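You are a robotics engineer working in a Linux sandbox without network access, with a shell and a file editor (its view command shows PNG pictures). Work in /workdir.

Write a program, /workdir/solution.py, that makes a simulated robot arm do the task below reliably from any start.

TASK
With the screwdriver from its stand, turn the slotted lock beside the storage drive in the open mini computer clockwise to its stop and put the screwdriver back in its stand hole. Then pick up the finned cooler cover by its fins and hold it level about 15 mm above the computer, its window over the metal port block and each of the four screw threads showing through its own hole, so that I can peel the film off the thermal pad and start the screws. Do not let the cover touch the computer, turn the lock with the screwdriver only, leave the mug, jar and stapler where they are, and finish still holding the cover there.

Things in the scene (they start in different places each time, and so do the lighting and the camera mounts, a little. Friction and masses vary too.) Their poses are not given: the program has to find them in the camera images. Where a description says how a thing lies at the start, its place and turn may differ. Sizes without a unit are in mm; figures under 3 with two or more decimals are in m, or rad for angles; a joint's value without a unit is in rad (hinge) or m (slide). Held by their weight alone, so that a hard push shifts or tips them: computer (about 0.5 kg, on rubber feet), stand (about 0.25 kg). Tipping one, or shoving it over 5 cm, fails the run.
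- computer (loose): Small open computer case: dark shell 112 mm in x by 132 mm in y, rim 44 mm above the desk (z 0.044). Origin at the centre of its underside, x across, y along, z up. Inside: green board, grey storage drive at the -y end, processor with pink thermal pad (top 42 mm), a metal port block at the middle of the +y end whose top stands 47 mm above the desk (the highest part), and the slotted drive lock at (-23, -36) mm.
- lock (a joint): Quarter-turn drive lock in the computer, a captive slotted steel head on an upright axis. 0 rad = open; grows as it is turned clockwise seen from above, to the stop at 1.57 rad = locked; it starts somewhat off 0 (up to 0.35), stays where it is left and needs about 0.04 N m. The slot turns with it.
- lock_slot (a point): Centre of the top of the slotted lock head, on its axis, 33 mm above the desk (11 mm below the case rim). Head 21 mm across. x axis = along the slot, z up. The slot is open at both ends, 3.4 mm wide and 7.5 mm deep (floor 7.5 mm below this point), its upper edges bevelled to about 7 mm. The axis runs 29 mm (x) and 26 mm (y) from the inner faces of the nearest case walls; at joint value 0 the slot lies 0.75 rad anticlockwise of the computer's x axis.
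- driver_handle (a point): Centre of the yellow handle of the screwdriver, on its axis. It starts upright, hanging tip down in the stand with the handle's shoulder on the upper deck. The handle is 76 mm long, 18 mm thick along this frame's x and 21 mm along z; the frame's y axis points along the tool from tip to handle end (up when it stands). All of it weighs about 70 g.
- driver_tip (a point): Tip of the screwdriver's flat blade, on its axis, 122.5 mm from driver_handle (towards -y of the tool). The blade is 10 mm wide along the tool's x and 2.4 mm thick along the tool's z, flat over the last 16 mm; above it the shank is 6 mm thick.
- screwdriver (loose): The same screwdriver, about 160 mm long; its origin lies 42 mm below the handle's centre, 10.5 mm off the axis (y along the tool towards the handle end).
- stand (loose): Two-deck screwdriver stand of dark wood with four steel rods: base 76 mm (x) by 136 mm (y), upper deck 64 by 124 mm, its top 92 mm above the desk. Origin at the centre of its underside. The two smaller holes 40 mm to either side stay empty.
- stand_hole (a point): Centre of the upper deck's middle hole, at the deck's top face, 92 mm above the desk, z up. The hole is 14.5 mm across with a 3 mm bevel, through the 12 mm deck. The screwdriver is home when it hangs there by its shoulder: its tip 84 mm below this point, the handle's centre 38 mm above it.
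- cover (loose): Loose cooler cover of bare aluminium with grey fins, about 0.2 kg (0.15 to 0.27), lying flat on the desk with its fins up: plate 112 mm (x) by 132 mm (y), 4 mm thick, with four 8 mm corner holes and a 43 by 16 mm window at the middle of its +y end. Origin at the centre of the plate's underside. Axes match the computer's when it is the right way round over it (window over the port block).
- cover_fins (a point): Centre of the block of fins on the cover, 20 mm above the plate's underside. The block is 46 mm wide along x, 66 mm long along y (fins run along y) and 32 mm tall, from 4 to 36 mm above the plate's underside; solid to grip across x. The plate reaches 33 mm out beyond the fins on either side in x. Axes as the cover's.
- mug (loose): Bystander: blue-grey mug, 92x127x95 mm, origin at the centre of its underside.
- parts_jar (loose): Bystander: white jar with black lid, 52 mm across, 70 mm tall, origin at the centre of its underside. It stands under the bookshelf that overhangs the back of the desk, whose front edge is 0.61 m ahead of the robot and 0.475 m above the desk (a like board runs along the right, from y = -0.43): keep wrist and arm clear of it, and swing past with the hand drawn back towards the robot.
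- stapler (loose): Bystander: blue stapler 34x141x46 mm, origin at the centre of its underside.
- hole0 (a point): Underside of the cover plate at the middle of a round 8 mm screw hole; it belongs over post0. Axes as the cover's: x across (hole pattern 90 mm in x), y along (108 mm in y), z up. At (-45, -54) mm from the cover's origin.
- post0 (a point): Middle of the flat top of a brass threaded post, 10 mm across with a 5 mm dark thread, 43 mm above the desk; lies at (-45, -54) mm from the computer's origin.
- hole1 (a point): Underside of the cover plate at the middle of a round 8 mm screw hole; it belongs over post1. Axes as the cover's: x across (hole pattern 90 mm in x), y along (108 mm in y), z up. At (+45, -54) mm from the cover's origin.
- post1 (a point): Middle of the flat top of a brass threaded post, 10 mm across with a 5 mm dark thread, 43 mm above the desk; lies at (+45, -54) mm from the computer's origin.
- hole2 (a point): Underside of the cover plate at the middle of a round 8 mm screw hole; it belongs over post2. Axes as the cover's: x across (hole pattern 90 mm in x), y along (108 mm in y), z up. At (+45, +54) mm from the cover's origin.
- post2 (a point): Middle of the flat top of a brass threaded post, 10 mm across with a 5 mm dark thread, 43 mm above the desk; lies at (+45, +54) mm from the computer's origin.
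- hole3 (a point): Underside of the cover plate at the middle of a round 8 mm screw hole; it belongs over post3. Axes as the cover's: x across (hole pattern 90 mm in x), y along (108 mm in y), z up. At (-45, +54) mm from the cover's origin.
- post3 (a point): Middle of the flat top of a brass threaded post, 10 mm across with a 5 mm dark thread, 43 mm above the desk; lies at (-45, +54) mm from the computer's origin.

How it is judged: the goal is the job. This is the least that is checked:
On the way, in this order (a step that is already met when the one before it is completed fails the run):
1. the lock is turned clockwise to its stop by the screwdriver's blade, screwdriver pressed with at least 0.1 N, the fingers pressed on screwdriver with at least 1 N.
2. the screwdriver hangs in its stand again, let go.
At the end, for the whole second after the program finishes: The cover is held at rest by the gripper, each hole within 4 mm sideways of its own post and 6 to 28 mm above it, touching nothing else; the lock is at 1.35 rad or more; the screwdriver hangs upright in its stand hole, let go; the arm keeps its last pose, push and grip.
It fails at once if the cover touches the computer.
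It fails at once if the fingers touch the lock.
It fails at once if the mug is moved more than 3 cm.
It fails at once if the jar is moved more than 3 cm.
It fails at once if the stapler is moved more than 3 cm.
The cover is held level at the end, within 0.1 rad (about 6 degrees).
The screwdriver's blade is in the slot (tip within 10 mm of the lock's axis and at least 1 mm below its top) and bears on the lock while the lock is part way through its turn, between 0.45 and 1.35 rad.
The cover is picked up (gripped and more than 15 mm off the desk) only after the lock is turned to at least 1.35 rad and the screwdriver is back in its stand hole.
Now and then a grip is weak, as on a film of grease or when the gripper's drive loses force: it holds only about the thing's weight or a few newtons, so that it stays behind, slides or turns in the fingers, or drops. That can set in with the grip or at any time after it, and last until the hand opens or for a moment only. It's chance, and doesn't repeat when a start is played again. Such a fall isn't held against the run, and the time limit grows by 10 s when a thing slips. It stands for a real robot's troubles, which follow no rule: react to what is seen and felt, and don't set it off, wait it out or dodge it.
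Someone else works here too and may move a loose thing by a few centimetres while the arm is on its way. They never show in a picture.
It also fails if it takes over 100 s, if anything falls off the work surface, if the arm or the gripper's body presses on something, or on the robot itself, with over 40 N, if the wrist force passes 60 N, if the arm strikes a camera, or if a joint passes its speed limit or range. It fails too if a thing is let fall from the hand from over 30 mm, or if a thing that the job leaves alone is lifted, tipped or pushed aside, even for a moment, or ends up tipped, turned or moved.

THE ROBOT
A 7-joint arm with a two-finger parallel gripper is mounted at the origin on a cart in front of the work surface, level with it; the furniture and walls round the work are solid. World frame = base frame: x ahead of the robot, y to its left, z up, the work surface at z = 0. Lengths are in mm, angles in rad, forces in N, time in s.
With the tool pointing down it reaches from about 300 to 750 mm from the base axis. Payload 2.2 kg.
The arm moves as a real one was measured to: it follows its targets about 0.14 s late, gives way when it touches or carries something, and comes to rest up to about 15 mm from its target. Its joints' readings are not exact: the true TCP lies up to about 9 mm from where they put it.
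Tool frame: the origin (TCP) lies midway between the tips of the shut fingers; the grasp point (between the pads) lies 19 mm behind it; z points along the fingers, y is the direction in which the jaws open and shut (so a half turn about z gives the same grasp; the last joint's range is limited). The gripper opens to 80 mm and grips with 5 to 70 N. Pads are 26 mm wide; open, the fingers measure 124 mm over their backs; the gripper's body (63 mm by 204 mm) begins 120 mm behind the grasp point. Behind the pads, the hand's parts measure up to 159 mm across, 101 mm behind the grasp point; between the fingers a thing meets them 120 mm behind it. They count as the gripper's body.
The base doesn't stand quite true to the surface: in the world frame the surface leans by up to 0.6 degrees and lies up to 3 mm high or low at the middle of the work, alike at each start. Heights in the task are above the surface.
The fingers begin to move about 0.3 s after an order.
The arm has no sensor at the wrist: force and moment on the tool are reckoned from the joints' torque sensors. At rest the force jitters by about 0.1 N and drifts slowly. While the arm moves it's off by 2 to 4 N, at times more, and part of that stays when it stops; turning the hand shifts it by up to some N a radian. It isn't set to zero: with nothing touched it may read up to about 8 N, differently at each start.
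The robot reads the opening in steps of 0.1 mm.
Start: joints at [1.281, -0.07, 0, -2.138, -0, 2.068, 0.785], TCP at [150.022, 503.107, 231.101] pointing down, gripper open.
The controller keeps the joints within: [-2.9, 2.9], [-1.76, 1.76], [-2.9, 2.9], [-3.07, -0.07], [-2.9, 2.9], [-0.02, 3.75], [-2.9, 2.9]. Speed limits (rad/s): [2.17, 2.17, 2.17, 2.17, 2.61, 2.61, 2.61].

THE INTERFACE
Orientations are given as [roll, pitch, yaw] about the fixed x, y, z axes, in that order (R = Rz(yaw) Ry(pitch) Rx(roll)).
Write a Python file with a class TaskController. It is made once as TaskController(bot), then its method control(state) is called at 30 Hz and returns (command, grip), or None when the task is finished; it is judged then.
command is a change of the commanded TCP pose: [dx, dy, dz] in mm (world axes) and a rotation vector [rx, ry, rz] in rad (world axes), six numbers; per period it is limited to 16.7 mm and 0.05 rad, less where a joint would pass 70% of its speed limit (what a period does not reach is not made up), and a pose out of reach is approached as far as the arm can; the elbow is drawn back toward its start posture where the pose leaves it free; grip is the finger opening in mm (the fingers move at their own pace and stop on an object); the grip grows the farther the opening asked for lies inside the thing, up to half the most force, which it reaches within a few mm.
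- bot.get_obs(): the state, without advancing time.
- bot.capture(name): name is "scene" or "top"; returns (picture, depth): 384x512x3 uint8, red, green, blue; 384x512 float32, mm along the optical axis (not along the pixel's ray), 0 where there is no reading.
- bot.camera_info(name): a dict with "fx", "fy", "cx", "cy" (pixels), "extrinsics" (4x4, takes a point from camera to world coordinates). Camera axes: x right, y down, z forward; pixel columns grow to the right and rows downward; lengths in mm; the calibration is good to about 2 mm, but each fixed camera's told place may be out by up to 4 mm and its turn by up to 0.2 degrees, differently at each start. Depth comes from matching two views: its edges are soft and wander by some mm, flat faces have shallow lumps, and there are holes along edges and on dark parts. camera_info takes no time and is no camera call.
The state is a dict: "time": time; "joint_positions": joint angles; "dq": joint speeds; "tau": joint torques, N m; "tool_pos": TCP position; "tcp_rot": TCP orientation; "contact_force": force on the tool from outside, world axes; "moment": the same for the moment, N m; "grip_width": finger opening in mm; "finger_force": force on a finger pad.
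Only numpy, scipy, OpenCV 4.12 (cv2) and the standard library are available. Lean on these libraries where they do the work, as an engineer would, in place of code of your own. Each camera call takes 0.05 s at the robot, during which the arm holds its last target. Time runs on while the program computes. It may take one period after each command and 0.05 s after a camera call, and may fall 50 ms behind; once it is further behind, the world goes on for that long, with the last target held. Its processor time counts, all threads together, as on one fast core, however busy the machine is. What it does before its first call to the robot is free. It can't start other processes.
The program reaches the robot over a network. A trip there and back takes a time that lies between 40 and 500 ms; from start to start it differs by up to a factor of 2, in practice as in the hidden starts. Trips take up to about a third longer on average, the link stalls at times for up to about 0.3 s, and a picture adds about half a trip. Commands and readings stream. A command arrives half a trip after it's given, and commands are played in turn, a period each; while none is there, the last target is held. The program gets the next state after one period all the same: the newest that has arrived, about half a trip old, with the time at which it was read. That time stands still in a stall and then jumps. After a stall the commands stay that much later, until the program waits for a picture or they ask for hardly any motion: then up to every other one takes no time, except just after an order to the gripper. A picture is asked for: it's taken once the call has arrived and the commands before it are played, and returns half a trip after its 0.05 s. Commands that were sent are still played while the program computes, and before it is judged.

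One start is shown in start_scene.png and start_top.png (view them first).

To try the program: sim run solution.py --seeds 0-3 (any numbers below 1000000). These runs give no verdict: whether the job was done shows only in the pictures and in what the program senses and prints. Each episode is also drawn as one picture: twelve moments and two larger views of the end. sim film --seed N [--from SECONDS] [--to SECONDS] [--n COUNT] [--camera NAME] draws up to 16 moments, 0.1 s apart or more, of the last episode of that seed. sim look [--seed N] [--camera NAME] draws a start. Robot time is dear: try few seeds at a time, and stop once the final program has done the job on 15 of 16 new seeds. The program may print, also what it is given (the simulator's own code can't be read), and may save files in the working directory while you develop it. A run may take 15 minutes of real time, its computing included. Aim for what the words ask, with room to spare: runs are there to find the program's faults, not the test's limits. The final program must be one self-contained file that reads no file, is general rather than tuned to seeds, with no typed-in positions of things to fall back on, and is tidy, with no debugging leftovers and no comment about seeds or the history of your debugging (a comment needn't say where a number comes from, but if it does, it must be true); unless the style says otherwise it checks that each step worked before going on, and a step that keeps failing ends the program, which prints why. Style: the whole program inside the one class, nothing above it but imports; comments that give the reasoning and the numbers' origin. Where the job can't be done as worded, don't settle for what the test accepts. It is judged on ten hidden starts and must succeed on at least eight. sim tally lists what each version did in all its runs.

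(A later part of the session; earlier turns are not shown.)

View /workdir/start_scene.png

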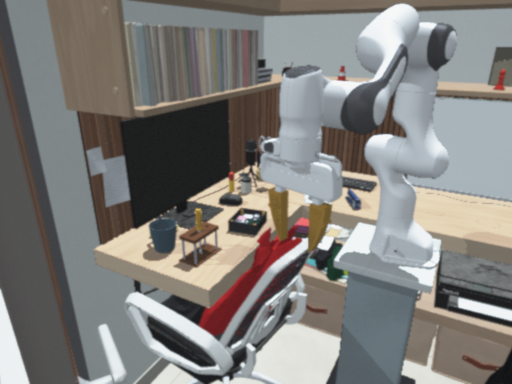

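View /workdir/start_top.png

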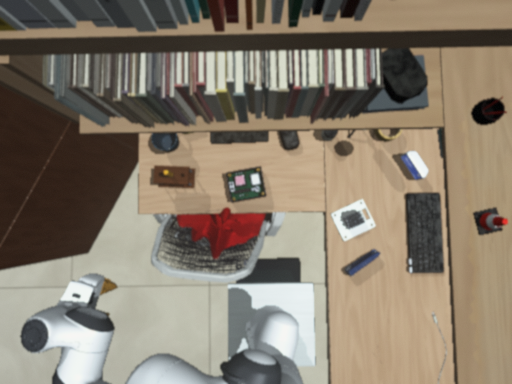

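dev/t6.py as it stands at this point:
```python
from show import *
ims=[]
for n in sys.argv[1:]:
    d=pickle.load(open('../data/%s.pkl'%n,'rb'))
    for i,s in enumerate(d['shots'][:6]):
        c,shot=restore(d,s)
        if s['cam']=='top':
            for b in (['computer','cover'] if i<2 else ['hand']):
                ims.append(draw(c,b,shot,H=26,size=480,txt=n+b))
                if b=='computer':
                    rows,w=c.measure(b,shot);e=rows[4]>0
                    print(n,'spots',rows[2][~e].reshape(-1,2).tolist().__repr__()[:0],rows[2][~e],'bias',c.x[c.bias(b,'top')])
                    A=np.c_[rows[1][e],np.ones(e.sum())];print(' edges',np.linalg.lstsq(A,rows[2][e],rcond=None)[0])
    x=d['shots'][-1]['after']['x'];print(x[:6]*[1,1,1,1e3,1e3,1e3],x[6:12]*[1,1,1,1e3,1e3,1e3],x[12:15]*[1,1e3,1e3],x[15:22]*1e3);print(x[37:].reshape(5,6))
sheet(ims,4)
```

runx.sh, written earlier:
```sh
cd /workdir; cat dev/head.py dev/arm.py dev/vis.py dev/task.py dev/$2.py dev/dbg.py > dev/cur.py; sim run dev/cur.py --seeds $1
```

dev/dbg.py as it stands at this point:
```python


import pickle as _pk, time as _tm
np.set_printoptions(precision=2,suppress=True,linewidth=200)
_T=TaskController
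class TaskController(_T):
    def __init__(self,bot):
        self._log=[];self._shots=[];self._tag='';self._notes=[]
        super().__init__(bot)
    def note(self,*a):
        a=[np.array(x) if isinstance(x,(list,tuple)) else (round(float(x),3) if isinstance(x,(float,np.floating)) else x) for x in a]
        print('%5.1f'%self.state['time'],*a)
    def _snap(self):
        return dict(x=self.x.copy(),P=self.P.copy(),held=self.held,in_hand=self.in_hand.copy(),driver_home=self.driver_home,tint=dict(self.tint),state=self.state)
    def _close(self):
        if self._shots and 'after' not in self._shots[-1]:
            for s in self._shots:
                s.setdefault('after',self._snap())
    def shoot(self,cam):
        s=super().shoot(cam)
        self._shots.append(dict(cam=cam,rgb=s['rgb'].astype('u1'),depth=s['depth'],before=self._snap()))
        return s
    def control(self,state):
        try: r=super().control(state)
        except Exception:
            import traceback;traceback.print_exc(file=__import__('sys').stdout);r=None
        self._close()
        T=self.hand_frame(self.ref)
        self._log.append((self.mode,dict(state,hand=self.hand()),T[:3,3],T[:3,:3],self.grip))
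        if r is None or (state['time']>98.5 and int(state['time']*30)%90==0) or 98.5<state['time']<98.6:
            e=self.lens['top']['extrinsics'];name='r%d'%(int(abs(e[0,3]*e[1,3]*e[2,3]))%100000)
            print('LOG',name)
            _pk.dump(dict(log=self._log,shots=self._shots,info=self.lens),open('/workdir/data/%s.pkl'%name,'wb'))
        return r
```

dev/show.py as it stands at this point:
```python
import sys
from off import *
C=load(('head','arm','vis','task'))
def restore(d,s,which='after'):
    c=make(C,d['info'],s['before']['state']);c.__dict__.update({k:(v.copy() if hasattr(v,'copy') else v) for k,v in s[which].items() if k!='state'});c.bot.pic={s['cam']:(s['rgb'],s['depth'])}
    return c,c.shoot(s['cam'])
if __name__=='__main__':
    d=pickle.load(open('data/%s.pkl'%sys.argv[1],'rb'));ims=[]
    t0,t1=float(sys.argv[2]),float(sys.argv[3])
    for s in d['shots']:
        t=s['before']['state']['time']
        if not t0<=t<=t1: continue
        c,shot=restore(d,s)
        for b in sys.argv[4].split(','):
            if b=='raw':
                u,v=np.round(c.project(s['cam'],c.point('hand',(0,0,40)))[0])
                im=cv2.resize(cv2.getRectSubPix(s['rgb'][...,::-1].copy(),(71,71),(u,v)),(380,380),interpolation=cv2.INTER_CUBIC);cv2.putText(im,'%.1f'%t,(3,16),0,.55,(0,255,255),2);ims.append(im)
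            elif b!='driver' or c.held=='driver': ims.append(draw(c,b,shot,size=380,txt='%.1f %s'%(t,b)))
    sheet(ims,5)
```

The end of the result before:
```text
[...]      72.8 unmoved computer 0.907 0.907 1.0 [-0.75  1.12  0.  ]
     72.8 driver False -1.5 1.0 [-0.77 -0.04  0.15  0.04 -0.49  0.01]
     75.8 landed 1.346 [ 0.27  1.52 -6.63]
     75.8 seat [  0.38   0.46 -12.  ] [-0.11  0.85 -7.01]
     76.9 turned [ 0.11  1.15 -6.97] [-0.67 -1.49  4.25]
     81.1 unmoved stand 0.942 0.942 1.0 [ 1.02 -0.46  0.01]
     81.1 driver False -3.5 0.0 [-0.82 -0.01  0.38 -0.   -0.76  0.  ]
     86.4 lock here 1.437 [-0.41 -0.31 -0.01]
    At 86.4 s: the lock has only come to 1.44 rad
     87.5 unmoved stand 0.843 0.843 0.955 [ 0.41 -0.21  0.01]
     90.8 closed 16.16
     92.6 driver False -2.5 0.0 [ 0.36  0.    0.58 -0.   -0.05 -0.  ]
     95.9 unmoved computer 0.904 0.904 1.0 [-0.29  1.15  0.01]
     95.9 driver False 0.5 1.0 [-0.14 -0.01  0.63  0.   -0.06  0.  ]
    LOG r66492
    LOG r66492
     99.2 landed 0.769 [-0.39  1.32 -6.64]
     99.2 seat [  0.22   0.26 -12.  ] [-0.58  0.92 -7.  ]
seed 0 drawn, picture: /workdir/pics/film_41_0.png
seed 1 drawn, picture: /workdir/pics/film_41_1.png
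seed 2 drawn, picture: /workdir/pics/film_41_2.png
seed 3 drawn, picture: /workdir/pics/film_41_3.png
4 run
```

```bash
cd /workdir/dev; python3 - <<'E'
import pickle,glob,numpy as np
np.set_printoptions(precision=2,suppress=True,linewidth=200)
for f in sorted(glob.glob('../data/g*.pkl')):
    d=pickle.load(open(f,'rb'))
    i=d['info'] if 'info' in d else {k:v for k,v in d.items()}
    try: print([np.array([i[c][k] for k in('fx','fy','cx','cy')]) for c in('top','scene')],np.array(i['top']['extrinsics'])[:3,3],np.array(i['scene']['extrinsics'])[:3,3])
    except Exception as e: print(type(d),d.keys() if hasattr(d,'keys') else len(d));break
for n in 'r31063 r96831 r47895 r66492'.split():
    d=pickle.load(open('../data/%s.pkl'%n,'rb'));print(n,[np.array([d['info'][c][k] for k in('fx','fy','cx','cy')]) for c in('top','scene')])
    for k in (5,-1):
        x=d['shots'][k]['after']['x'];print(x[:6]*[1,1,1,1e3,1e3,1e3],x[6:12]*[1,1,1,1e3,1e3,1e3],x[12:15]*[1,1e3,1e3],x[15:22]*1e3)
E
python3 t6.py r47895 r96831 >/dev/null; cat e5.py | tail -40; cat t2.py
```

View /workdir/pics/a.png

```text
<class 'dict'> dict_keys(['obs', 'scene_info', 'scene', 'top_info', 'top'])
r31063 [array([377.3 , 377.3 , 258.39, 190.84]), array([378.48, 378.48, 254.28, 197.4 ])]
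[-1.51  0.76 -3.93 -0.47  1.9   0.03] [ 2.44 -0.51  1.19 -0.41 -2.36  1.13] [-0.05  4.44 -4.27] [ 4.04 -3.6   2.25 -7.99  4.06 -4.64  0.36]
[-2.    1.32 -3.92 -1.49  1.67 -0.33] [ 2.44 -0.98  0.64 -1.85 -1.05  1.69] [-0.11  5.96 -5.49] [ 1.96 -4.41  3.43 -8.77  8.91 -3.46 -1.33]
r96831 [array([377.3 , 377.3 , 258.39, 190.84]), array([378.48, 378.48, 254.28, 197.4 ])]
[ 1.37 -1.49 -3.31 -1.36 -0.28 -0.55] [-0.84 -2.53  0.99 -1.34 -0.9  -0.79] [ 0.07  5.6  -2.26] [ 4.54 -1.65  2.69 -7.35  2.35 -0.74  1.95]
[ 0.41 -0.73 -4.26 -2.6  -0.88 -0.09] [-0.49 -2.92 -0.39 -2.58  0.32 -0.84] [-0.88  8.5  -3.65] [ 2.99  0.54  4.35 -6.83  3.8  -3.61  2.09]
r47895 [array([377.3 , 377.3 , 258.39, 190.84]), array([378.48, 378.48, 254.28, 197.4 ])]
[-0.98  1.1  -2.93 -1.05  1.64  0.78] [ 1.8  -4.35  2.22 -1.3  -1.95 -0.66] [ 0.13  7.32 -3.98] [ 4.23 -1.39  3.15 -4.37  3.48 -2.48  2.03]
[-2.3   1.33 -3.45 -1.5   2.49  1.9 ] [ 2.7  -4.84  1.08 -2.82  1.4  -1.23] [-1.27  6.78 -4.58] [ 5.38  0.78  2.21 -4.74  3.16 -7.19  3.76]
r66492 [array([377.3 , 377.3 , 258.39, 190.84]), array([378.48, 378.48, 254.28, 197.4 ])]
[ 0.28  2.86 -3.36  0.57 -0.85 -1.53] [-0.62 -0.64  1.69  1.37  0.71 -0.79] [-0.04  5.67 -5.47] [ 3.66 -1.61  3.8  -3.04  4.6  -3.57  0.97]
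[-0.81  1.78 -4.28  1.45 -0.87 -1.08] [-0.6  -1.09  2.24  1.95  2.24 -0.98] [-1.21  7.74 -4.31] [ 3.9  -0.    3.69 -3.99  6.77 -4.34  3.04]
    def settle(self, tolerance=1.0, point=(0, 0, 0), longest=2.5):
        """Wait until a point of the hand rests within tolerance of where it should be."""
        good = 0
        for _ in range(round(longest / self.DT)):
            yield
            miss = self.apply(self.hand_frame(self.ref), point) - self.apply(self.hand(), point)
            still = np.abs(self.state["dq"]).max() < 0.15
            good = good + 1 if np.linalg.norm(miss) < tolerance and still else 0
            if good >= 4:
                return True
        return False

    JOINTS=slice(15,22)
    def __init__(self,bot):
        self.bot=bot;self.state=bot.get_obs();self.x=np.zeros(22);self.start_servo();self.log=[];self.pics=[];self.tag='';self.job=self.run()
    def control(self,s):
        import pickle
        self.state=s
        try: next(self.job)
        except StopIteration:
            pickle.dump(dict(log=self.log,pics=self.pics,info={c:self.bot.camera_info(c) for c in('top','scene')}),open('/workdir/data/%s.pkl'%self.name,'wb')); return None
        T=self.hand_frame(self.ref)
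        self.log.append((self.tag,s,T[:3,3],T[:3,:3],self.grip))
        return self.servo(),self.grip
    def snap(self,n):
        a={c:self.bot.capture(c) for c in('top','scene')}
        self.pics.append((n,a,self.bot.get_obs()))
    name='e5'
    def run(self):
        self.snap('start');h=np.pi/2
        for i,p in enumerate(([470,200,180,0,-.45,0],[470,200,180,0,0,0],[470,200,180,0,0,.8],[470,200,100,-.4,0,h],[520,-100,130,0,-.4,0],[520,-100,130,0,0,-h],[480,-300,130,0,-.4,-.5],[450,-330,80,0,0,-2.2],[500,0,130,-.4,-.2,.9])):
            self.tag='m%d'%i
            yield from self.move(p);t=self.state['time'];self.tag='s%d'%i
            ok=yield from self.settle(.8,(0,0,100));print(i,ok,self.state['time']-t,(self.trim-self.STEADY).round(2))
            yield from self.wait(.5)
            self.snap('p%d'%i)
        for d in ([3,0,0],[0,3,0],[-3,-3,0],[0,0,-3]):
            self.tag='step'
            yield from self.move(self.ref+np.r_[d,0,0,0]);t=self.state['time']
            ok=yield from self.settle(.8,(0,0,100));print(d,ok,self.state['time']-t)
from off import *
C=load()
D=[pickle.load(open('data/%s.pkl'%n,'rb')) for n in('e1','e5')]
pics=D[0]['pics']+D[1]['pics'][1:]
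c=make(C,D[0]['info'],pics[0][2]);c.bot.pic=pics[0][1]
top=c.shoot('top');sc=c.shoot('scene')
for b in c.LYING: c.detect(b,top);c.see(b,sc,14)
x0,P0=c.x.copy(),c.P.copy();shots=[]
for n,a,s in pics:
    c.bot.pic=a;c.bot.obs=s
    shots+=[dict(c.shoot(k),n=n) for k in('scene','top')]
for it in range(6):
    if it==0:
        for s in shots:
            if s['camera']=='scene': c.see('hand',s,18)
    Hs=[];R=[];W=[];lv=np.array([f[0] for f in c.FINGER],float);rep=[]
    for s in shots:
        rows,w=c.measure('hand',s)
        if not rows or len(rows[0])<8: continue
        world,nrm,off,sig,e=rows;A=c.twists('hand',s['q'])-c.twists(s['camera']);H=c.sensitivity('hand',s,A,world,nrm,e)
        T=c.place('hand',q=s['q']);b=c.apply(np.linalg.inv(T),world);uv=c.project(s['camera'],world)[0]
        g=np.stack([((c.project(s['camera'],world+.1*T[:3,k])[0]-uv)*nrm).sum(1)*10 for k in range(3)],1)
        wk=np.stack([np.interp(-b[:,2],lv,np.eye(len(lv))[k]) for k in range(len(lv))],1)
        half=wk@[f[1] for f in c.FINGER];th=wk@[f[2] for f in c.FINGER]
        Hs.append(np.c_[H,wk*(g[:,0]*b[:,0]/half)[:,None],wk*(g[:,1]*np.sign(b[:,1])*(abs(b[:,1])-s['width']/2)/th)[:,None],-wk[:,0]*g[:,2]])
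        R.append(off+H@(c.x-x0));W.append(1/(.35**2*(1+(off/.6)**2)**2))
        X=np.c_[nrm,e];m=abs(off)<.8;sh=np.linalg.solve(X[m].T@X[m]+.5*np.eye(3),X[m].T@off[m]);rep.append('%s %s %d/%d %s rms %.2f'%(s['n'],s['camera'],m.sum(),w,sh,off[m].std()))
    H=np.vstack(Hs);R=np.concatenate(R);W=np.concatenate(W);n=len(x0);k=len(lv)
    I=H.T@(W[:,None]*H);I[:n,:n]+=np.linalg.inv(P0);I[n:,n:]+=np.eye(2*k+1)/4
    dx=np.linalg.solve(I,H.T@(W*R));c.x=x0+dx[:n];d=dx[n:]
    c.FINGER=tuple((f[0]+(d[-1] if i==0 else 0),f[1]+d[i],f[2]+d[k+i]) for i,f in enumerate(c.FINGER))
    print(np.array(c.FINGER).ravel())
print('\n'.join(rep));print(c.x[15:22]*1000,c.x[:12]*([1]*3+[1000]*3+[1]*3+[1000]*3),c.x[55:61])
sheet([draw(c,'hand',s,H=32,size=320,txt=s['n']) for s in shots],6)
```

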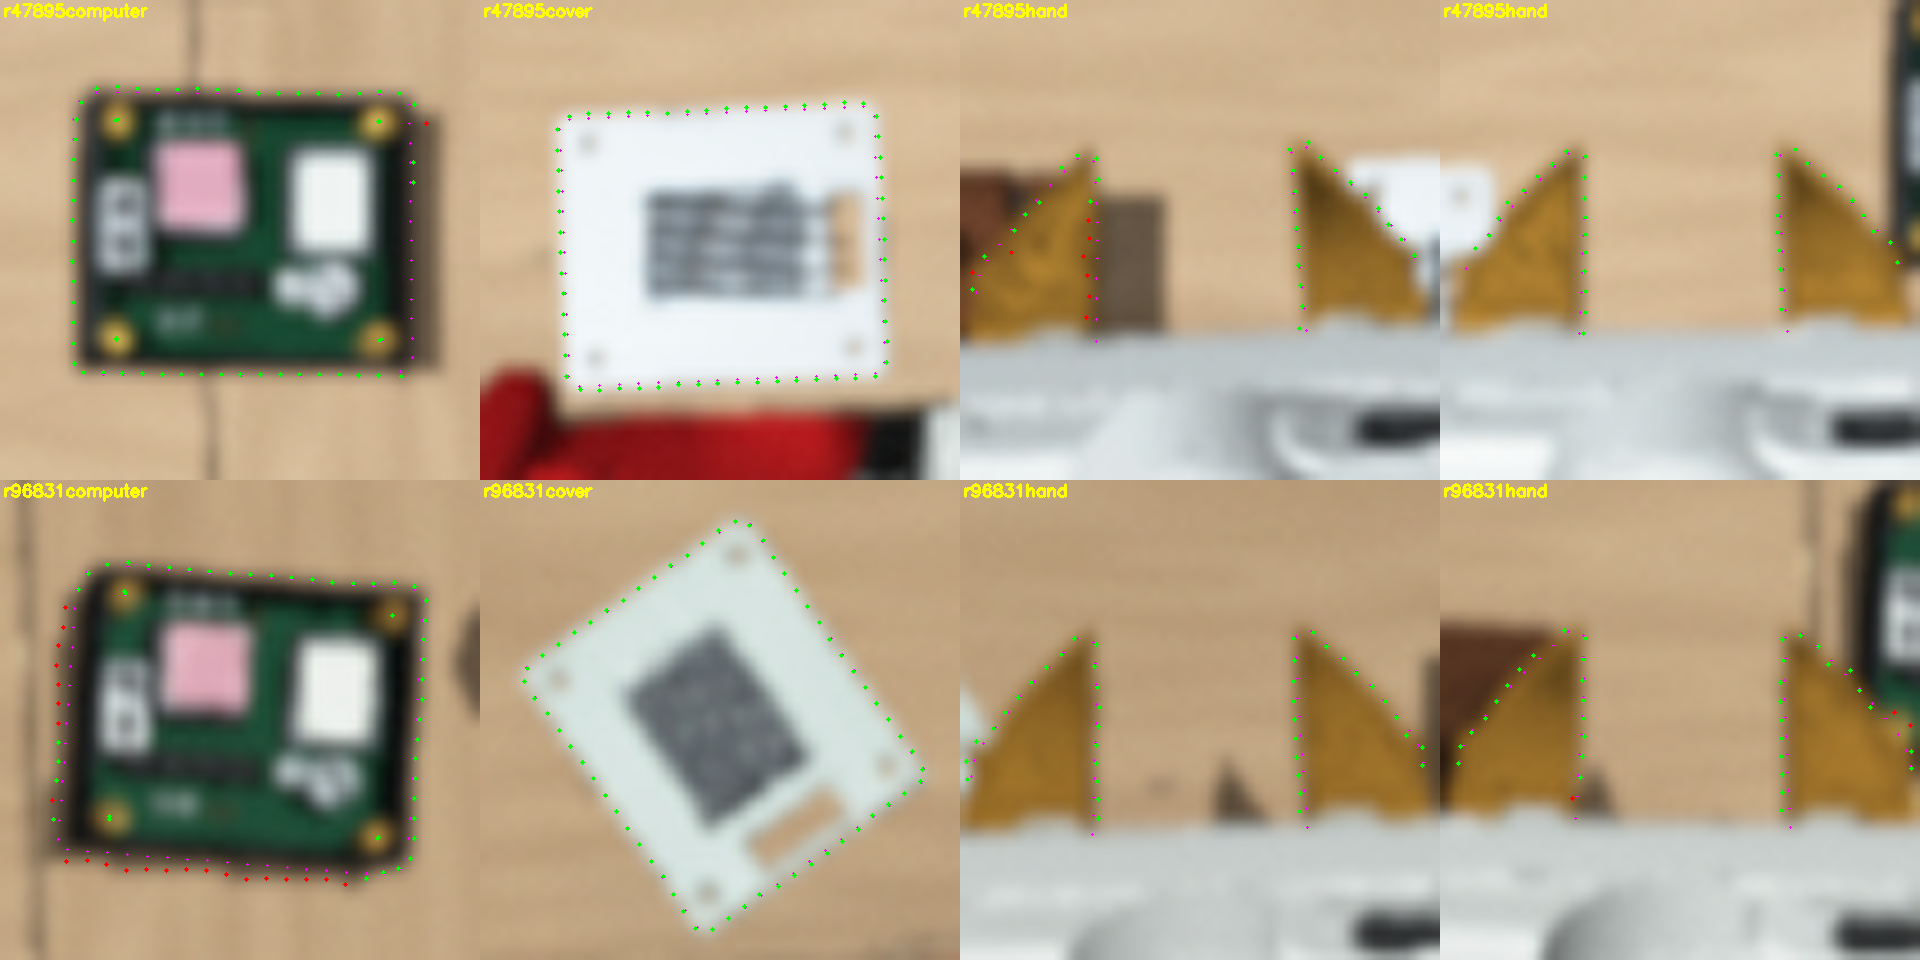

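```bash
cd /workdir; cat > dev/x2.py <<'E'

_U=TaskController
class TaskController(_U):
    def run(self):
        yield from self.survey()
        self.grip=50.
        eye=self.place('top')[:3,3]
        P=[[540,y,215,(y-eye[1])/1200,-.6,0] for y in(-340,-250,-120,60,160,260,370)]
        P+=[[450,370,120,.2,-.5,0],[590,330,110,0,-.55,0],[560,170,90,0,-.5,0],[460,150,90,0,-.5,0],[460,150,220,0,-.5,0],[460,-150,220,0,-.5,0],[460,-160,90,0,-.5,0],[580,-160,90,0,-.55,0],[560,-340,110,0,-.5,0],[450,-350,110,-.2,-.5,0]]
        P+=[[510,-320,125,0,0,1.57],[510,-320,125,0,0,2.2],[510,-170,125,0,0,1.57],[510,-170,215,0,0,1.57],[510,140,215,0,0,1.57],[510,140,100,0,0,1.57],[510,320,125,0,0,1.57],[510,320,125,-.35,0,1.57]]
        for p in P:
            yield from self.move(p)
            yield from self.wait(.9)
            t,s=self.shoot('top'),self.shoot('scene')
            self.note(p,self.see('hand',s,8),self.see('hand',t,8))
E
cp data/r96831.pkl data/s1_run.pkl; bash dev/runx.sh 1 x2; cp data/r96831.pkl data/cal3.pkl; cp data/s1_run.pkl data/r96831.pkl
```

```text
seed 1: stopped at 57.34 s: the program stopped with an error, or used up its computing time (57.34 s, 0.33 s of it while the program computed)
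  peaks (forces smoothed over 0.04 s; joint_speed as a share of its limit): {'wrist_N': 3.49, 'joint_speed': 0.71}
  printed:
    Traceback (most recent call last):
      File "/workdir/dev/cur.py", line 1265, in control
        _pk.dump(dict(log=self._log,shots=self._shots,info=self.lens),open('/workdir/data/%s.pkl'%name,'wb'))
        ~~~~~~~~^^^^^^^^^^^^^^^^^^^^^^^^^^^^^^^^^^^^^^^^^^^^^^^^^^^^^^^^^^^^^^^^^^^^^^^^^^^^^^^^^^^^^^^^^^^^^
    OSError: [Errno 27] File too large
      0.3 tab [ 2  4  9 26 48 79 97 97 80 56 37 26 23 25 29 33 36 38 39 40 40] 176.28
      0.3 found [ 533.36 -286.99   -0.1   503.95  -27.44   -0.07  511.27  303.15    2.17] 0.28
      3.7 hand [0.87 0.93]
      5.6 hand [0.89 0.85]
      8.0 [ 540.   -340.    215.     -0.32   -0.6     0.  ] 0.7 0.763
      9.7 [ 540.   -250.    215.     -0.24   -0.6     0.  ] 0.833 0.605
     11.6 [ 540.   -120.    215.     -0.13   -0.6     0.  ] 0.84 0.868
     13.7 [540.    60.   215.     0.02  -0.6    0.  ] 0.897 0.842
     15.5 [540.  160.  215.    0.1  -0.6   0. ] 0.733 0.947
     17.3 [540.   260.   215.     0.18  -0.6    0.  ] 0.75 0.868
     19.1 [540.   370.   215.     0.27  -0.6    0.  ] 0.853 0.895
     21.1 [450.  370.  120.    0.2  -0.5   0. ] 0.943 0.933
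     23.1 [590.   330.   110.     0.    -0.55   0.  ] 0.938 0.935
     25.1 [560.  170.   90.    0.   -0.5   0. ] 0.786 0.962
     26.8 [460.  150.   90.    0.   -0.5   0. ] 0.607 0.9
     28.8 [460.  150.  220.    0.   -0.5   0. ] 0.562 0.875
     31.4 [ 460.  -150.   220.     0.    -0.5    0. ] 0.833 0.711
     33.3 [ 460.  -160.    90.     0.    -0.5    0. ] 0.75 0.848
     35.1 [ 580.   -160.     90.      0.     -0.55    0.  ] 0.882 0.69
     37.2 [ 560.  -340.   110.     0.    -0.5    0. ] 0.789 0.5
     39.2 [ 450.  -350.   110.    -0.2   -0.5    0. ] 1.0 0.853
     42.7 [ 510.   -320.    125.      0.      0.      1.57] 0.905 0.889
     44.8 [ 510.  -320.   125.     0.     0.     2.2] 0.905 0.636
     46.9 [ 510.   -170.    125.      0.      0.      1.57] 0.889 0.0
     48.6 [ 510.   -170.    215.      0.      0.      1.57] 0.681 0.0
     51.4 [510.   140.   215.     0.     0.     1.57] 0.81 0.0
     53.4 [510.   140.   100.     0.     0.     1.57] 0.796 0.0
     55.5 [510.   320.   125.     0.     0.     1.57] 0.776 1.0
     57.3 [510.   320.   125.    -0.35   0.     1.57] 0.833 0.795
    LOG r96831
seed 1 drawn, picture: /workdir/pics/film_42_1.png
1 run
```

```bash
cd /workdir; ls -la data/cal3.pkl; python3 - <<'E'
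import pickle,numpy as np
u=pickle._Unpickler(open('data/cal3.pkl','rb'))
try: u.load()
except Exception as e: print('err',type(e))
st=u.metastack+[u.stack]
for s in st: print(len(s),[type(x).__name__ for x in s[:6]])
log=st[1][1];shots=[x for x in st[2] if isinstance(x,dict) and 'after' in x]
print(len(log),len(shots))
info=pickle.load(open('data/r96831.pkl','rb'))['info']
pickle.dump(dict(log=log,shots=shots,info=info),open('data/cal3b.pkl','wb'))
E
sed -i "s/depth=s\['depth'\],before/depth=s['depth'].astype('f2'),before/" dev/dbg.py; sed -i "s/(s\['rgb'\],s\['depth'\])/(s['rgb'],s['depth'].astype('f4'))/" dev/show.py
```

```text
-rw-r--r-- 1 agent agent 67108864 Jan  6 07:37 data/cal3.pkl
err <class 'EOFError'>
1 ['dict']
4 ['str', 'list', 'str', 'list']
46 ['dict', 'dict', 'dict', 'dict', 'dict', 'dict']
6 ['str', 'str', 'str', 'ndarray', 'str', 'ndarray']
5 ['int', 'tuple', 'Float32DType', 'bool', 'bytes']
1349 45
```

```bash
cd /workdir/dev; cat > t7.py <<'E'
from show import *
d=pickle.load(open('../data/cal3b.pkl','rb'))
S=d['shots'];c0,_=restore(d,S[1]);x0,P0=c0.x.copy(),c0.P.copy()
rowsall=[]
for s in S[2:]:
    c,shot=restore(d,s);cam=s['cam']
    xs=c.x.copy()
    # local best fit
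    c.loosen(c.JOINTS,[.004]*7);f=c.refine('hand',shot)
    rows,w=c.measure('hand',shot)
    if f<.5: continue
    world,nrm,off,sig,e=rows;A=c.twists('hand',shot['q'])-c.twists(cam);H=c.sensitivity('hand',shot,A,world,nrm,e)
    L=c.lens[cam];uv=c.project(cam,world)[0]-(L['cx'],L['cy']);rad=(uv*nrm).sum(1);r2=(uv**2).sum(1)/L['fx']**2
    X=np.zeros((len(off),4+7+7));k=cam=='scene';X[:,0+k]=rad;X[:,2+k]=rad*r2
    X[:,4:11]=H[:,15:22]*(shot['q']-[0,0,0,-2.1,0,2.1,.8]);X[:,11:18]=H[:,15:22]*s['before']['state']['tau']
    rowsall.append((cam,c.kinematics(shot['q'])[0][:3,3],np.c_[H,X],off+H@(c.x-x0),nrm,e,1/(.35**2*(1+(off/.45)**2)**2)))
n=len(x0)
def fit(name,sg,show=False):
    s=np.full(18,1e-9)
    for k,v in sg.items(): s[k]=v
    I=np.zeros((n+18,)*2);I[:n,:n]=np.linalg.inv(P0);I[n:,n:]=np.diag(1/s**2);b=np.zeros(n+18);Ws=[]
    for cam,p,H,r,nrm,e,w in rowsall:
        cm=np.c_[nrm*((.1,.25) if cam=='scene' else (.1,.2)),.1*e];W=np.linalg.inv(np.diag(1/w)+cm@cm.T);I+=H.T@W@H;b+=H.T@W@r;Ws.append(W)
    dx=np.linalg.solve(I,b);sd=np.sqrt(np.diag(np.linalg.inv(I)));x=x0+dx[:n]
    R={'top':[],'scene':[]}
    for cam,p,H,r,nrm,e,w in rowsall:
        Xx=np.c_[nrm,e];sh=np.linalg.solve(Xx.T@(w[:,None]*Xx)+np.eye(3),Xx.T@(w*(r-H@dx)));R[cam].append(np.r_[p,sh])
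    print('==',name,'gain %.1f'%(b@dx),[(k,'%.4f+-%.4f'%(dx[n+k],sd[n+k])) for k in sg])
    print(x[:6]*[1,1,1,1e3,1e3,1e3],x[6:12]*[1,1,1,1e3,1e3,1e3],x[12:15]*[1,1e3,1e3],x[15:22]*1e3,x[55:61])
    for k in R: print(k,np.array(R[k])[:,3:].std(0))
    if show: print(np.array(R['top']));print(np.array(R['scene']))
fit('base',{},1)
fit('focal',{0:.01,1:.01})
fit('k1',{2:.2,3:.2})
fit('both',{0:.01,1:.01,2:.2,3:.2})
fit('q1gain',{4:.02})
fit('gains',{k:.01 for k in range(4,11)})
fit('flex',{k:.001 for k in range(11,18)})
fit('all',{0:.01,1:.01,**{k:.01 for k in range(4,11)}},1)
E
python3 t7.py
```

```text
== base gain 4527.8 []
[ 1.82 -2.58 -2.13 -1.11 -0.21 -0.76] [-1.26 -1.63  1.21 -1.99 -1.19 -0.76] [ 0.96  5.57 -2.33] [ 5.66  0.75  1.13 -3.95  5.17 -4.03  1.48] [-0.09  0.15  0.22  0.03 -0.31  0.02]
top [0.12 0.19 0.1 ]
scene [0.14 0.19 0.13]
[[ 511.45  121.03  218.16    0.08    0.23    0.12]
 [ 509.58 -131.31  215.84   -0.14    0.08    0.07]
 [ 538.98 -345.51  218.18   -0.12    0.24   -0.08]
 [ 539.75 -255.39  215.1    -0.03   -0.53   -0.25]
 [ 542.11 -118.45  217.65    0.02    0.18    0.06]
 [ 543.8    58.36  218.94   -0.03    0.14    0.1 ]
 [ 543.28  158.59  219.78   -0.03    0.22    0.14]
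 [ 543.74  258.95  218.83   -0.02   -0.06   -0.02]
 [ 545.15  369.37  217.47    0.03    0.1     0.12]
 [ 455.28  370.05  122.01    0.03   -0.04    0.07]
 [ 595.25  330.62  112.46    0.03    0.06    0.02]
 [ 565.75  169.15   93.26    0.     -0.15    0.07]
 [ 463.5   146.75   94.13    0.02   -0.21    0.  ]
 [ 463.57  144.5   218.51   -0.1     0.02   -0.02]
 [ 460.74 -154.4   222.57   -0.02   -0.03   -0.  ]
 [ 463.87 -162.43   89.06    0.33   -0.19   -0.02]
 [ 579.76 -160.07   85.89   -0.02    0.3    -0.03]
 [ 554.42 -348.3   108.3     0.21    0.16   -0.05]
 [ 451.78 -353.04  112.65   -0.03    0.12    0.  ]
 [ 509.22 -323.82  127.      0.29   -0.11    0.05]
 [ 509.18 -324.52  128.28   -0.16   -0.2    -0.23]]
[[ 511.64  120.78  217.93    0.14   -0.24    0.07]
 [ 509.52 -131.61  215.01   -0.3     0.25   -0.1 ]
 [ 538.93 -345.77  217.85    0.09   -0.34   -0.29]
 [ 539.9  -255.33  215.49    0.07    0.1    -0.19]
 [ 542.14 -118.46  217.69   -0.29    0.12   -0.13]
 [ 543.77   58.43  219.02    0.07    0.02   -0.03]
 [ 543.41  158.59  219.48   -0.06    0.25    0.02]
 [ 543.77  258.94  218.69    0.03   -0.17   -0.03]
 [ 544.82  369.69  217.31    0.18   -0.03    0.09]
 [ 455.37  370.12  122.35    0.01   -0.1     0.07]
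 [ 595.25  330.81  112.68    0.07   -0.23    0.23]
 [ 565.51  169.18   93.12   -0.1    -0.02    0.07]
 [ 463.51  146.76   94.13    0.08   -0.39    0.18]
 [ 463.94  144.23  219.27    0.04    0.1     0.06]
 [ 460.42 -154.78  221.98   -0.2     0.18   -0.27]
 [ 463.43 -162.08   88.66   -0.08   -0.02    0.06]
 [ 580.16 -160.37   86.27    0.24   -0.1     0.02]
 [ 554.46 -348.43  108.34   -0.02   -0.04   -0.06]
 [ 451.92 -353.07  112.93   -0.15    0.2    -0.03]
 [ 509.7  -323.52  126.96   -0.07    0.28   -0.09]
 [ 509.24 -324.59  128.      0.13    0.05    0.03]]
== focal gain 4532.7 [(0, '-0.0032+-0.0016'), (1, '-0.0031+-0.0021')]
[ 1.98 -2.62 -3.25 -1.17 -0.65 -0.79] [-1.01 -2.45  0.85 -1.59 -1.64 -0.48] [ 0.26  5.98 -2.24] [ 5.29  0.71  1.4  -2.77  5.23 -3.3   1.41] [-0.08  0.09  0.21  0.03 -0.11  0.02]
top [0.12 0.19 0.1 ]
scene [0.13 0.18 0.13]
== k1 gain 4528.7 [(2, '-0.0083+-0.0098'), (3, '-0.0268+-0.0669')]
[ 1.82 -2.61 -2.53 -1.1  -0.28 -0.79] [-1.21 -1.87  1.09 -1.89 -1.19 -0.69] [ 0.68  5.62 -2.29] [ 5.58  0.74  1.2  -3.83  5.13 -4.01  1.49] [-0.08  0.14  0.22  0.03 -0.25  0.02]
top [0.12 0.19 0.1 ]
scene [0.14 0.19 0.13]
== both gain 4533.4 [(0, '-0.0044+-0.0022'), (1, '-0.0045+-0.0030'), (2, '0.0096+-0.0136'), (3, '0.0481+-0.0968')]
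[ 2.04 -2.59 -3.18 -1.2  -0.71 -0.76] [-0.99 -2.41  0.88 -1.57 -1.8  -0.49] [ 0.34  6.06 -2.27] [ 5.26  0.71  1.4  -2.5   5.31 -3.07  1.34] [-0.08  0.08  0.21  0.03 -0.1   0.02]
top [0.12 0.19 0.1 ]
scene [0.13 0.18 0.13]
== q1gain gain 4530.8 [(4, '-0.0008+-0.0005')]
[ 1.83 -2.44 -2.47 -1.19 -0.04 -0.9 ] [-1.49 -1.62  1.4  -1.82 -0.97 -0.73] [ 0.71  5.4  -2.36] [ 4.85  0.09  2.19 -4.79  5.63 -3.7   0.98] [-0.09  0.15  0.22  0.02 -0.27  0.02]
top [0.13 0.19 0.1 ]
scene [0.13 0.18 0.13]
== gains gain 4540.2 [(4, '-0.0024+-0.0013'), (5, '-0.0035+-0.0029'), (6, '-0.0014+-0.0012'), (7, '-0.0025+-0.0018'), (8, '-0.0036+-0.0041'), (9, '-0.0031+-0.0020'), (10, '0.0023+-0.0028')]
[ 1.95 -2.42 -2.73 -1.16 -0.46 -0.73] [-1.09 -2.23  1.15 -1.41 -1.94 -0.8 ] [ 0.63  5.93 -2.19] [ 5.99 -0.88  1.16 -5.56  3.52 -0.61  0.26] [-0.08  0.16  0.24  0.03 -0.18  0.02]
top [0.12 0.18 0.1 ]
scene [0.12 0.18 0.11]
== flex gain 4533.3 [(11, '0.0001+-0.0002'), (12, '-0.0000+-0.0000'), (13, '-0.0001+-0.0001'), (14, '-0.0001+-0.0001'), (15, '0.0002+-0.0008'), (16, '-0.0001+-0.0006'), (17, '0.0002+-0.0010')]
[ 1.52 -2.54 -2.58 -1.03 -0.14 -0.44] [-0.88 -2.26  1.02 -1.83 -0.75 -0.86] [ 0.55  5.45 -2.16] [ 6.03  0.35  1.4  -2.17  7.07 -3.16  0.78] [-0.08  0.13  0.22  0.02 -0.33  0.01]
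top [0.12 0.18 0.1 ]
scene [0.13 0.19 0.13]
== all gain 4541.1 [(0, '-0.0022+-0.0023'), (1, '-0.0013+-0.0027'), (4, '-0.0015+-0.0016'), (5, '-0.0027+-0.0032'), (6, '-0.0007+-0.0015'), (7, '-0.0013+-0.0024'), (8, '-0.0032+-0.0042'), (9, '-0.0024+-0.0022'), (10, '0.0029+-0.0029')]
[ 1.87 -2.46 -3.19 -1.1  -0.73 -0.65] [-1.01 -2.15  1.23 -1.19 -2.04 -0.77] [ 0.34  6.14 -2.09] [ 5.92 -0.52  1.28 -4.22  3.69 -0.96  0.24] [-0.08  0.11  0.23  0.03 -0.1   0.02]
top [0.12 0.18 0.1 ]
scene [0.12 0.17 0.11]
[[ 511.45  121.03  218.16    0.06    0.19    0.11]
 [ 509.58 -131.31  215.84   -0.11    0.05    0.06]
 [ 538.98 -345.51  218.18   -0.04    0.26   -0.09]
 [ 539.75 -255.39  215.1     0.07   -0.53   -0.26]
 [ 542.11 -118.45  217.65    0.09    0.17    0.04]
 [ 543.8    58.36  218.94   -0.      0.1     0.08]
 [ 543.28  158.59  219.78   -0.02    0.15    0.13]
 [ 543.74  258.95  218.83   -0.04   -0.14   -0.03]
 [ 545.15  369.37  217.47   -0.02    0.03    0.1 ]
 [ 455.28  370.05  122.01    0.      0.02    0.08]
 [ 595.25  330.62  112.46    0.02    0.13    0.05]
 [ 565.75  169.15   93.26    0.02   -0.1     0.07]
 [ 463.5   146.75   94.13    0.05   -0.13    0.01]
 [ 463.57  144.5   218.51   -0.1     0.04   -0.02]
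 [ 460.74 -154.4   222.57   -0.07    0.02    0.01]
 [ 463.87 -162.43   89.06    0.29   -0.13   -0.02]
 [ 579.76 -160.07   85.89   -0.15    0.2    -0.02]
 [ 554.42 -348.3   108.3     0.13    0.12   -0.01]
 [ 451.78 -353.04  112.65   -0.01    0.11    0.  ]
 [ 509.22 -323.82  127.      0.33   -0.1     0.09]
 [ 509.18 -324.52  128.28   -0.17   -0.22   -0.25]]
[[ 511.64  120.78  217.93    0.14   -0.24    0.06]
 [ 509.52 -131.61  215.01   -0.26    0.24   -0.09]
 [ 538.93 -345.77  217.85    0.13   -0.36   -0.27]
 [ 539.9  -255.33  215.49    0.15    0.08   -0.16]
 [ 542.14 -118.46  217.69   -0.22    0.08   -0.09]
 [ 543.77   58.43  219.02    0.11   -0.03    0.  ]
 [ 543.41  158.59  219.48   -0.05    0.2     0.04]
 [ 543.77  258.94  218.69   -0.01   -0.18   -0.03]
 [ 544.82  369.69  217.31    0.08    0.06    0.05]
 [ 455.37  370.12  122.35   -0.03    0.09   -0.  ]
 [ 595.25  330.81  112.68    0.01   -0.03    0.17]
 [ 565.51  169.18   93.12   -0.11    0.11    0.02]
 [ 463.51  146.76   94.13    0.07   -0.25    0.1 ]
 [ 463.94  144.23  219.27    0.07    0.1     0.03]
 [ 460.42 -154.78  221.98   -0.15    0.16   -0.25]
 [ 463.43 -162.08   88.66   -0.05   -0.02    0.1 ]
 [ 580.16 -160.37   86.27    0.15   -0.19    0.07]
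 [ 554.46 -348.43  108.34   -0.11   -0.07   -0.02]
 [ 451.92 -353.07  112.93   -0.17    0.16   -0.02]
 [ 509.7  -323.52  126.96   -0.06    0.3    -0.08]
 [ 509.24 -324.59  128.      0.15    0.17    0.  ]]
```

```bash
cd /workdir/dev; cat >> t7.py <<'E'
E
python3 - <<'E'
s=open('t7.py').read()
s=s.replace("    for k in R: print(k,","    rel(x,np.linalg.inv(I)[:n,:n])\n    for k in R: print(k,")
s=s.replace("def fit(","""dd=pickle.load(open('../data/r96831.pkl','rb'))
ql=[l[1]['joint_positions'] for l in dd['log'] if l[1]['time']>20.0][0]
def rel(x,P):
    c=c0;c.x=x.copy();c.held=None;c.state=dict(c.state,joint_positions=ql)
    p=c.point('hand',(0,0,98));t=c.apply(np.linalg.inv(c.place('computer')),p)-c.LOCK
    H=np.c_[np.eye(3),np.cross(p,np.eye(3))]@(c.twists('hand')-c.twists('computer'))
    print('  tip vs lock',t,'across',t@[-np.sin(.47),np.cos(.47),0],'sd',np.sqrt(np.diag(H@P@H.T)))
for k in (1,5): rel(S[k]['after']['x'],S[k]['after']['P'])
for k in (5,6,7,8): rel(dd['shots'][k]['after']['x'],dd['shots'][k]['after']['P'])
def fit(""")
s=s.replace("{},1)","{})").replace("}},1)","}})")
open('t7.py','w').write(s)
E
python3 t7.py | grep -v "^top\|^scene"
```

```text
  tip vs lock [  2.5  -10.67  -5.16] across -10.642522494329324 sd [3.8  3.23 2.07]
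  tip vs lock [ 1.38 -4.38 -4.98] across -4.532918810042167 sd [1.54 1.54 1.53]
  tip vs lock [ 1.42 -4.4  -4.89] across -4.563716575645921 sd [1.54 1.54 1.52]
  tip vs lock [ 1.89 -4.01 -5.09] across -4.429495445613862 sd [1.41 1.52 1.48]
  tip vs lock [ 1.71 -3.83 -5.08] across -4.190794126233705 sd [1.33 1.42 1.43]
  tip vs lock [ 1.39 -3.53 -4.94] across -3.77535006059153 sd [1.11 1.3  1.41]
== base gain 4527.8 []
[ 1.82 -2.58 -2.13 -1.11 -0.21 -0.76] [-1.26 -1.63  1.21 -1.99 -1.19 -0.76] [ 0.96  5.57 -2.33] [ 5.66  0.75  1.13 -3.95  5.17 -4.03  1.48] [-0.09  0.15  0.22  0.03 -0.31  0.02]
  tip vs lock [ 1.16 -3.25 -6.03] across -3.420247765077304 sd [1.12 1.   1.04]
== focal gain 4532.7 [(0, '-0.0032+-0.0016'), (1, '-0.0031+-0.0021')]
[ 1.98 -2.62 -3.25 -1.17 -0.65 -0.79] [-1.01 -2.45  0.85 -1.59 -1.64 -0.48] [ 0.26  5.98 -2.24] [ 5.29  0.71  1.4  -2.77  5.23 -3.3   1.41] [-0.08  0.09  0.21  0.03 -0.11  0.02]
  tip vs lock [ 1.31 -3.76 -4.7 ] across -3.9441744308150413 sd [1.12 1.04 1.22]
== k1 gain 4528.7 [(2, '-0.0083+-0.0098'), (3, '-0.0268+-0.0669')]
[ 1.82 -2.61 -2.53 -1.1  -0.28 -0.79] [-1.21 -1.87  1.09 -1.89 -1.19 -0.69] [ 0.68  5.62 -2.29] [ 5.58  0.74  1.2  -3.83  5.13 -4.01  1.49] [-0.08  0.14  0.22  0.03 -0.25  0.02]
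  tip vs lock [ 1.15 -3.3  -5.69] across -3.462725407060521 sd [1.12 1.   1.11]
== both gain 4533.4 [(0, '-0.0044+-0.0022'), (1, '-0.0045+-0.0030'), (2, '0.0096+-0.0136'), (3, '0.0481+-0.0968')]
[ 2.04 -2.59 -3.18 -1.2  -0.71 -0.76] [-0.99 -2.41  0.88 -1.57 -1.8  -0.49] [ 0.34  6.06 -2.27] [ 5.26  0.71  1.4  -2.5   5.31 -3.07  1.34] [-0.08  0.08  0.21  0.03 -0.1   0.02]
  tip vs lock [ 1.38 -3.87 -4.65] across -4.075572388459324 sd [1.12 1.05 1.23]
== q1gain gain 4530.8 [(4, '-0.0008+-0.0005')]
[ 1.83 -2.44 -2.47 -1.19 -0.04 -0.9 ] [-1.49 -1.62  1.4  -1.82 -0.97 -0.73] [ 0.71  5.4  -2.36] [ 4.85  0.09  2.19 -4.79  5.63 -3.7   0.98] [-0.09  0.15  0.22  0.02 -0.27  0.02]
  tip vs lock [ 1.47 -2.87 -5.74] across -3.2242151346220975 sd [1.13 1.02 1.05]
== gains gain 4540.2 [(4, '-0.0024+-0.0013'), (5, '-0.0035+-0.0029'), (6, '-0.0014+-0.0012'), (7, '-0.0025+-0.0018'), (8, '-0.0036+-0.0041'), (9, '-0.0031+-0.0020'), (10, '0.0023+-0.0028')]
[ 1.95 -2.42 -2.73 -1.16 -0.46 -0.73] [-1.09 -2.23  1.15 -1.41 -1.94 -0.8 ] [ 0.63  5.93 -2.19] [ 5.99 -0.88  1.16 -5.56  3.52 -0.61  0.26] [-0.08  0.16  0.24  0.03 -0.18  0.02]
  tip vs lock [ 1.46 -4.05 -5.08] across -4.275845707039258 sd [1.27 1.17 1.11]
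== flex gain 4533.3 [(11, '0.0001+-0.0002'), (12, '-0.0000+-0.0000'), (13, '-0.0001+-0.0001'), (14, '-0.0001+-0.0001'), (15, '0.0002+-0.0008'), (16, '-0.0001+-0.0006'), (17, '0.0002+-0.0010')]
[ 1.52 -2.54 -2.58 -1.03 -0.14 -0.44] [-0.88 -2.26  1.02 -1.83 -0.75 -0.86] [ 0.55  5.45 -2.16] [ 6.03  0.35  1.4  -2.17  7.07 -3.16  0.78] [-0.08  0.13  0.22  0.02 -0.33  0.01]
  tip vs lock [ 3.24 -3.3  -4.47] across -4.409243514422178 sd [1.47 1.19 1.3 ]
== all gain 4541.1 [(0, '-0.0022+-0.0023'), (1, '-0.0013+-0.0027'), (4, '-0.0015+-0.0016'), (5, '-0.0027+-0.0032'), (6, '-0.0007+-0.0015'), (7, '-0.0013+-0.0024'), (8, '-0.0032+-0.0042'), (9, '-0.0024+-0.0022'), (10, '0.0029+-0.0029')]
[ 1.87 -2.46 -3.19 -1.1  -0.73 -0.65] [-1.01 -2.15  1.23 -1.19 -2.04 -0.77] [ 0.34  6.14 -2.09] [ 5.92 -0.52  1.28 -4.22  3.69 -0.96  0.24] [-0.08  0.11  0.23  0.03 -0.1   0.02]
  tip vs lock [ 1.69 -4.34 -4.42] across -4.632652499084122 sd [1.29 1.21 1.31]
```

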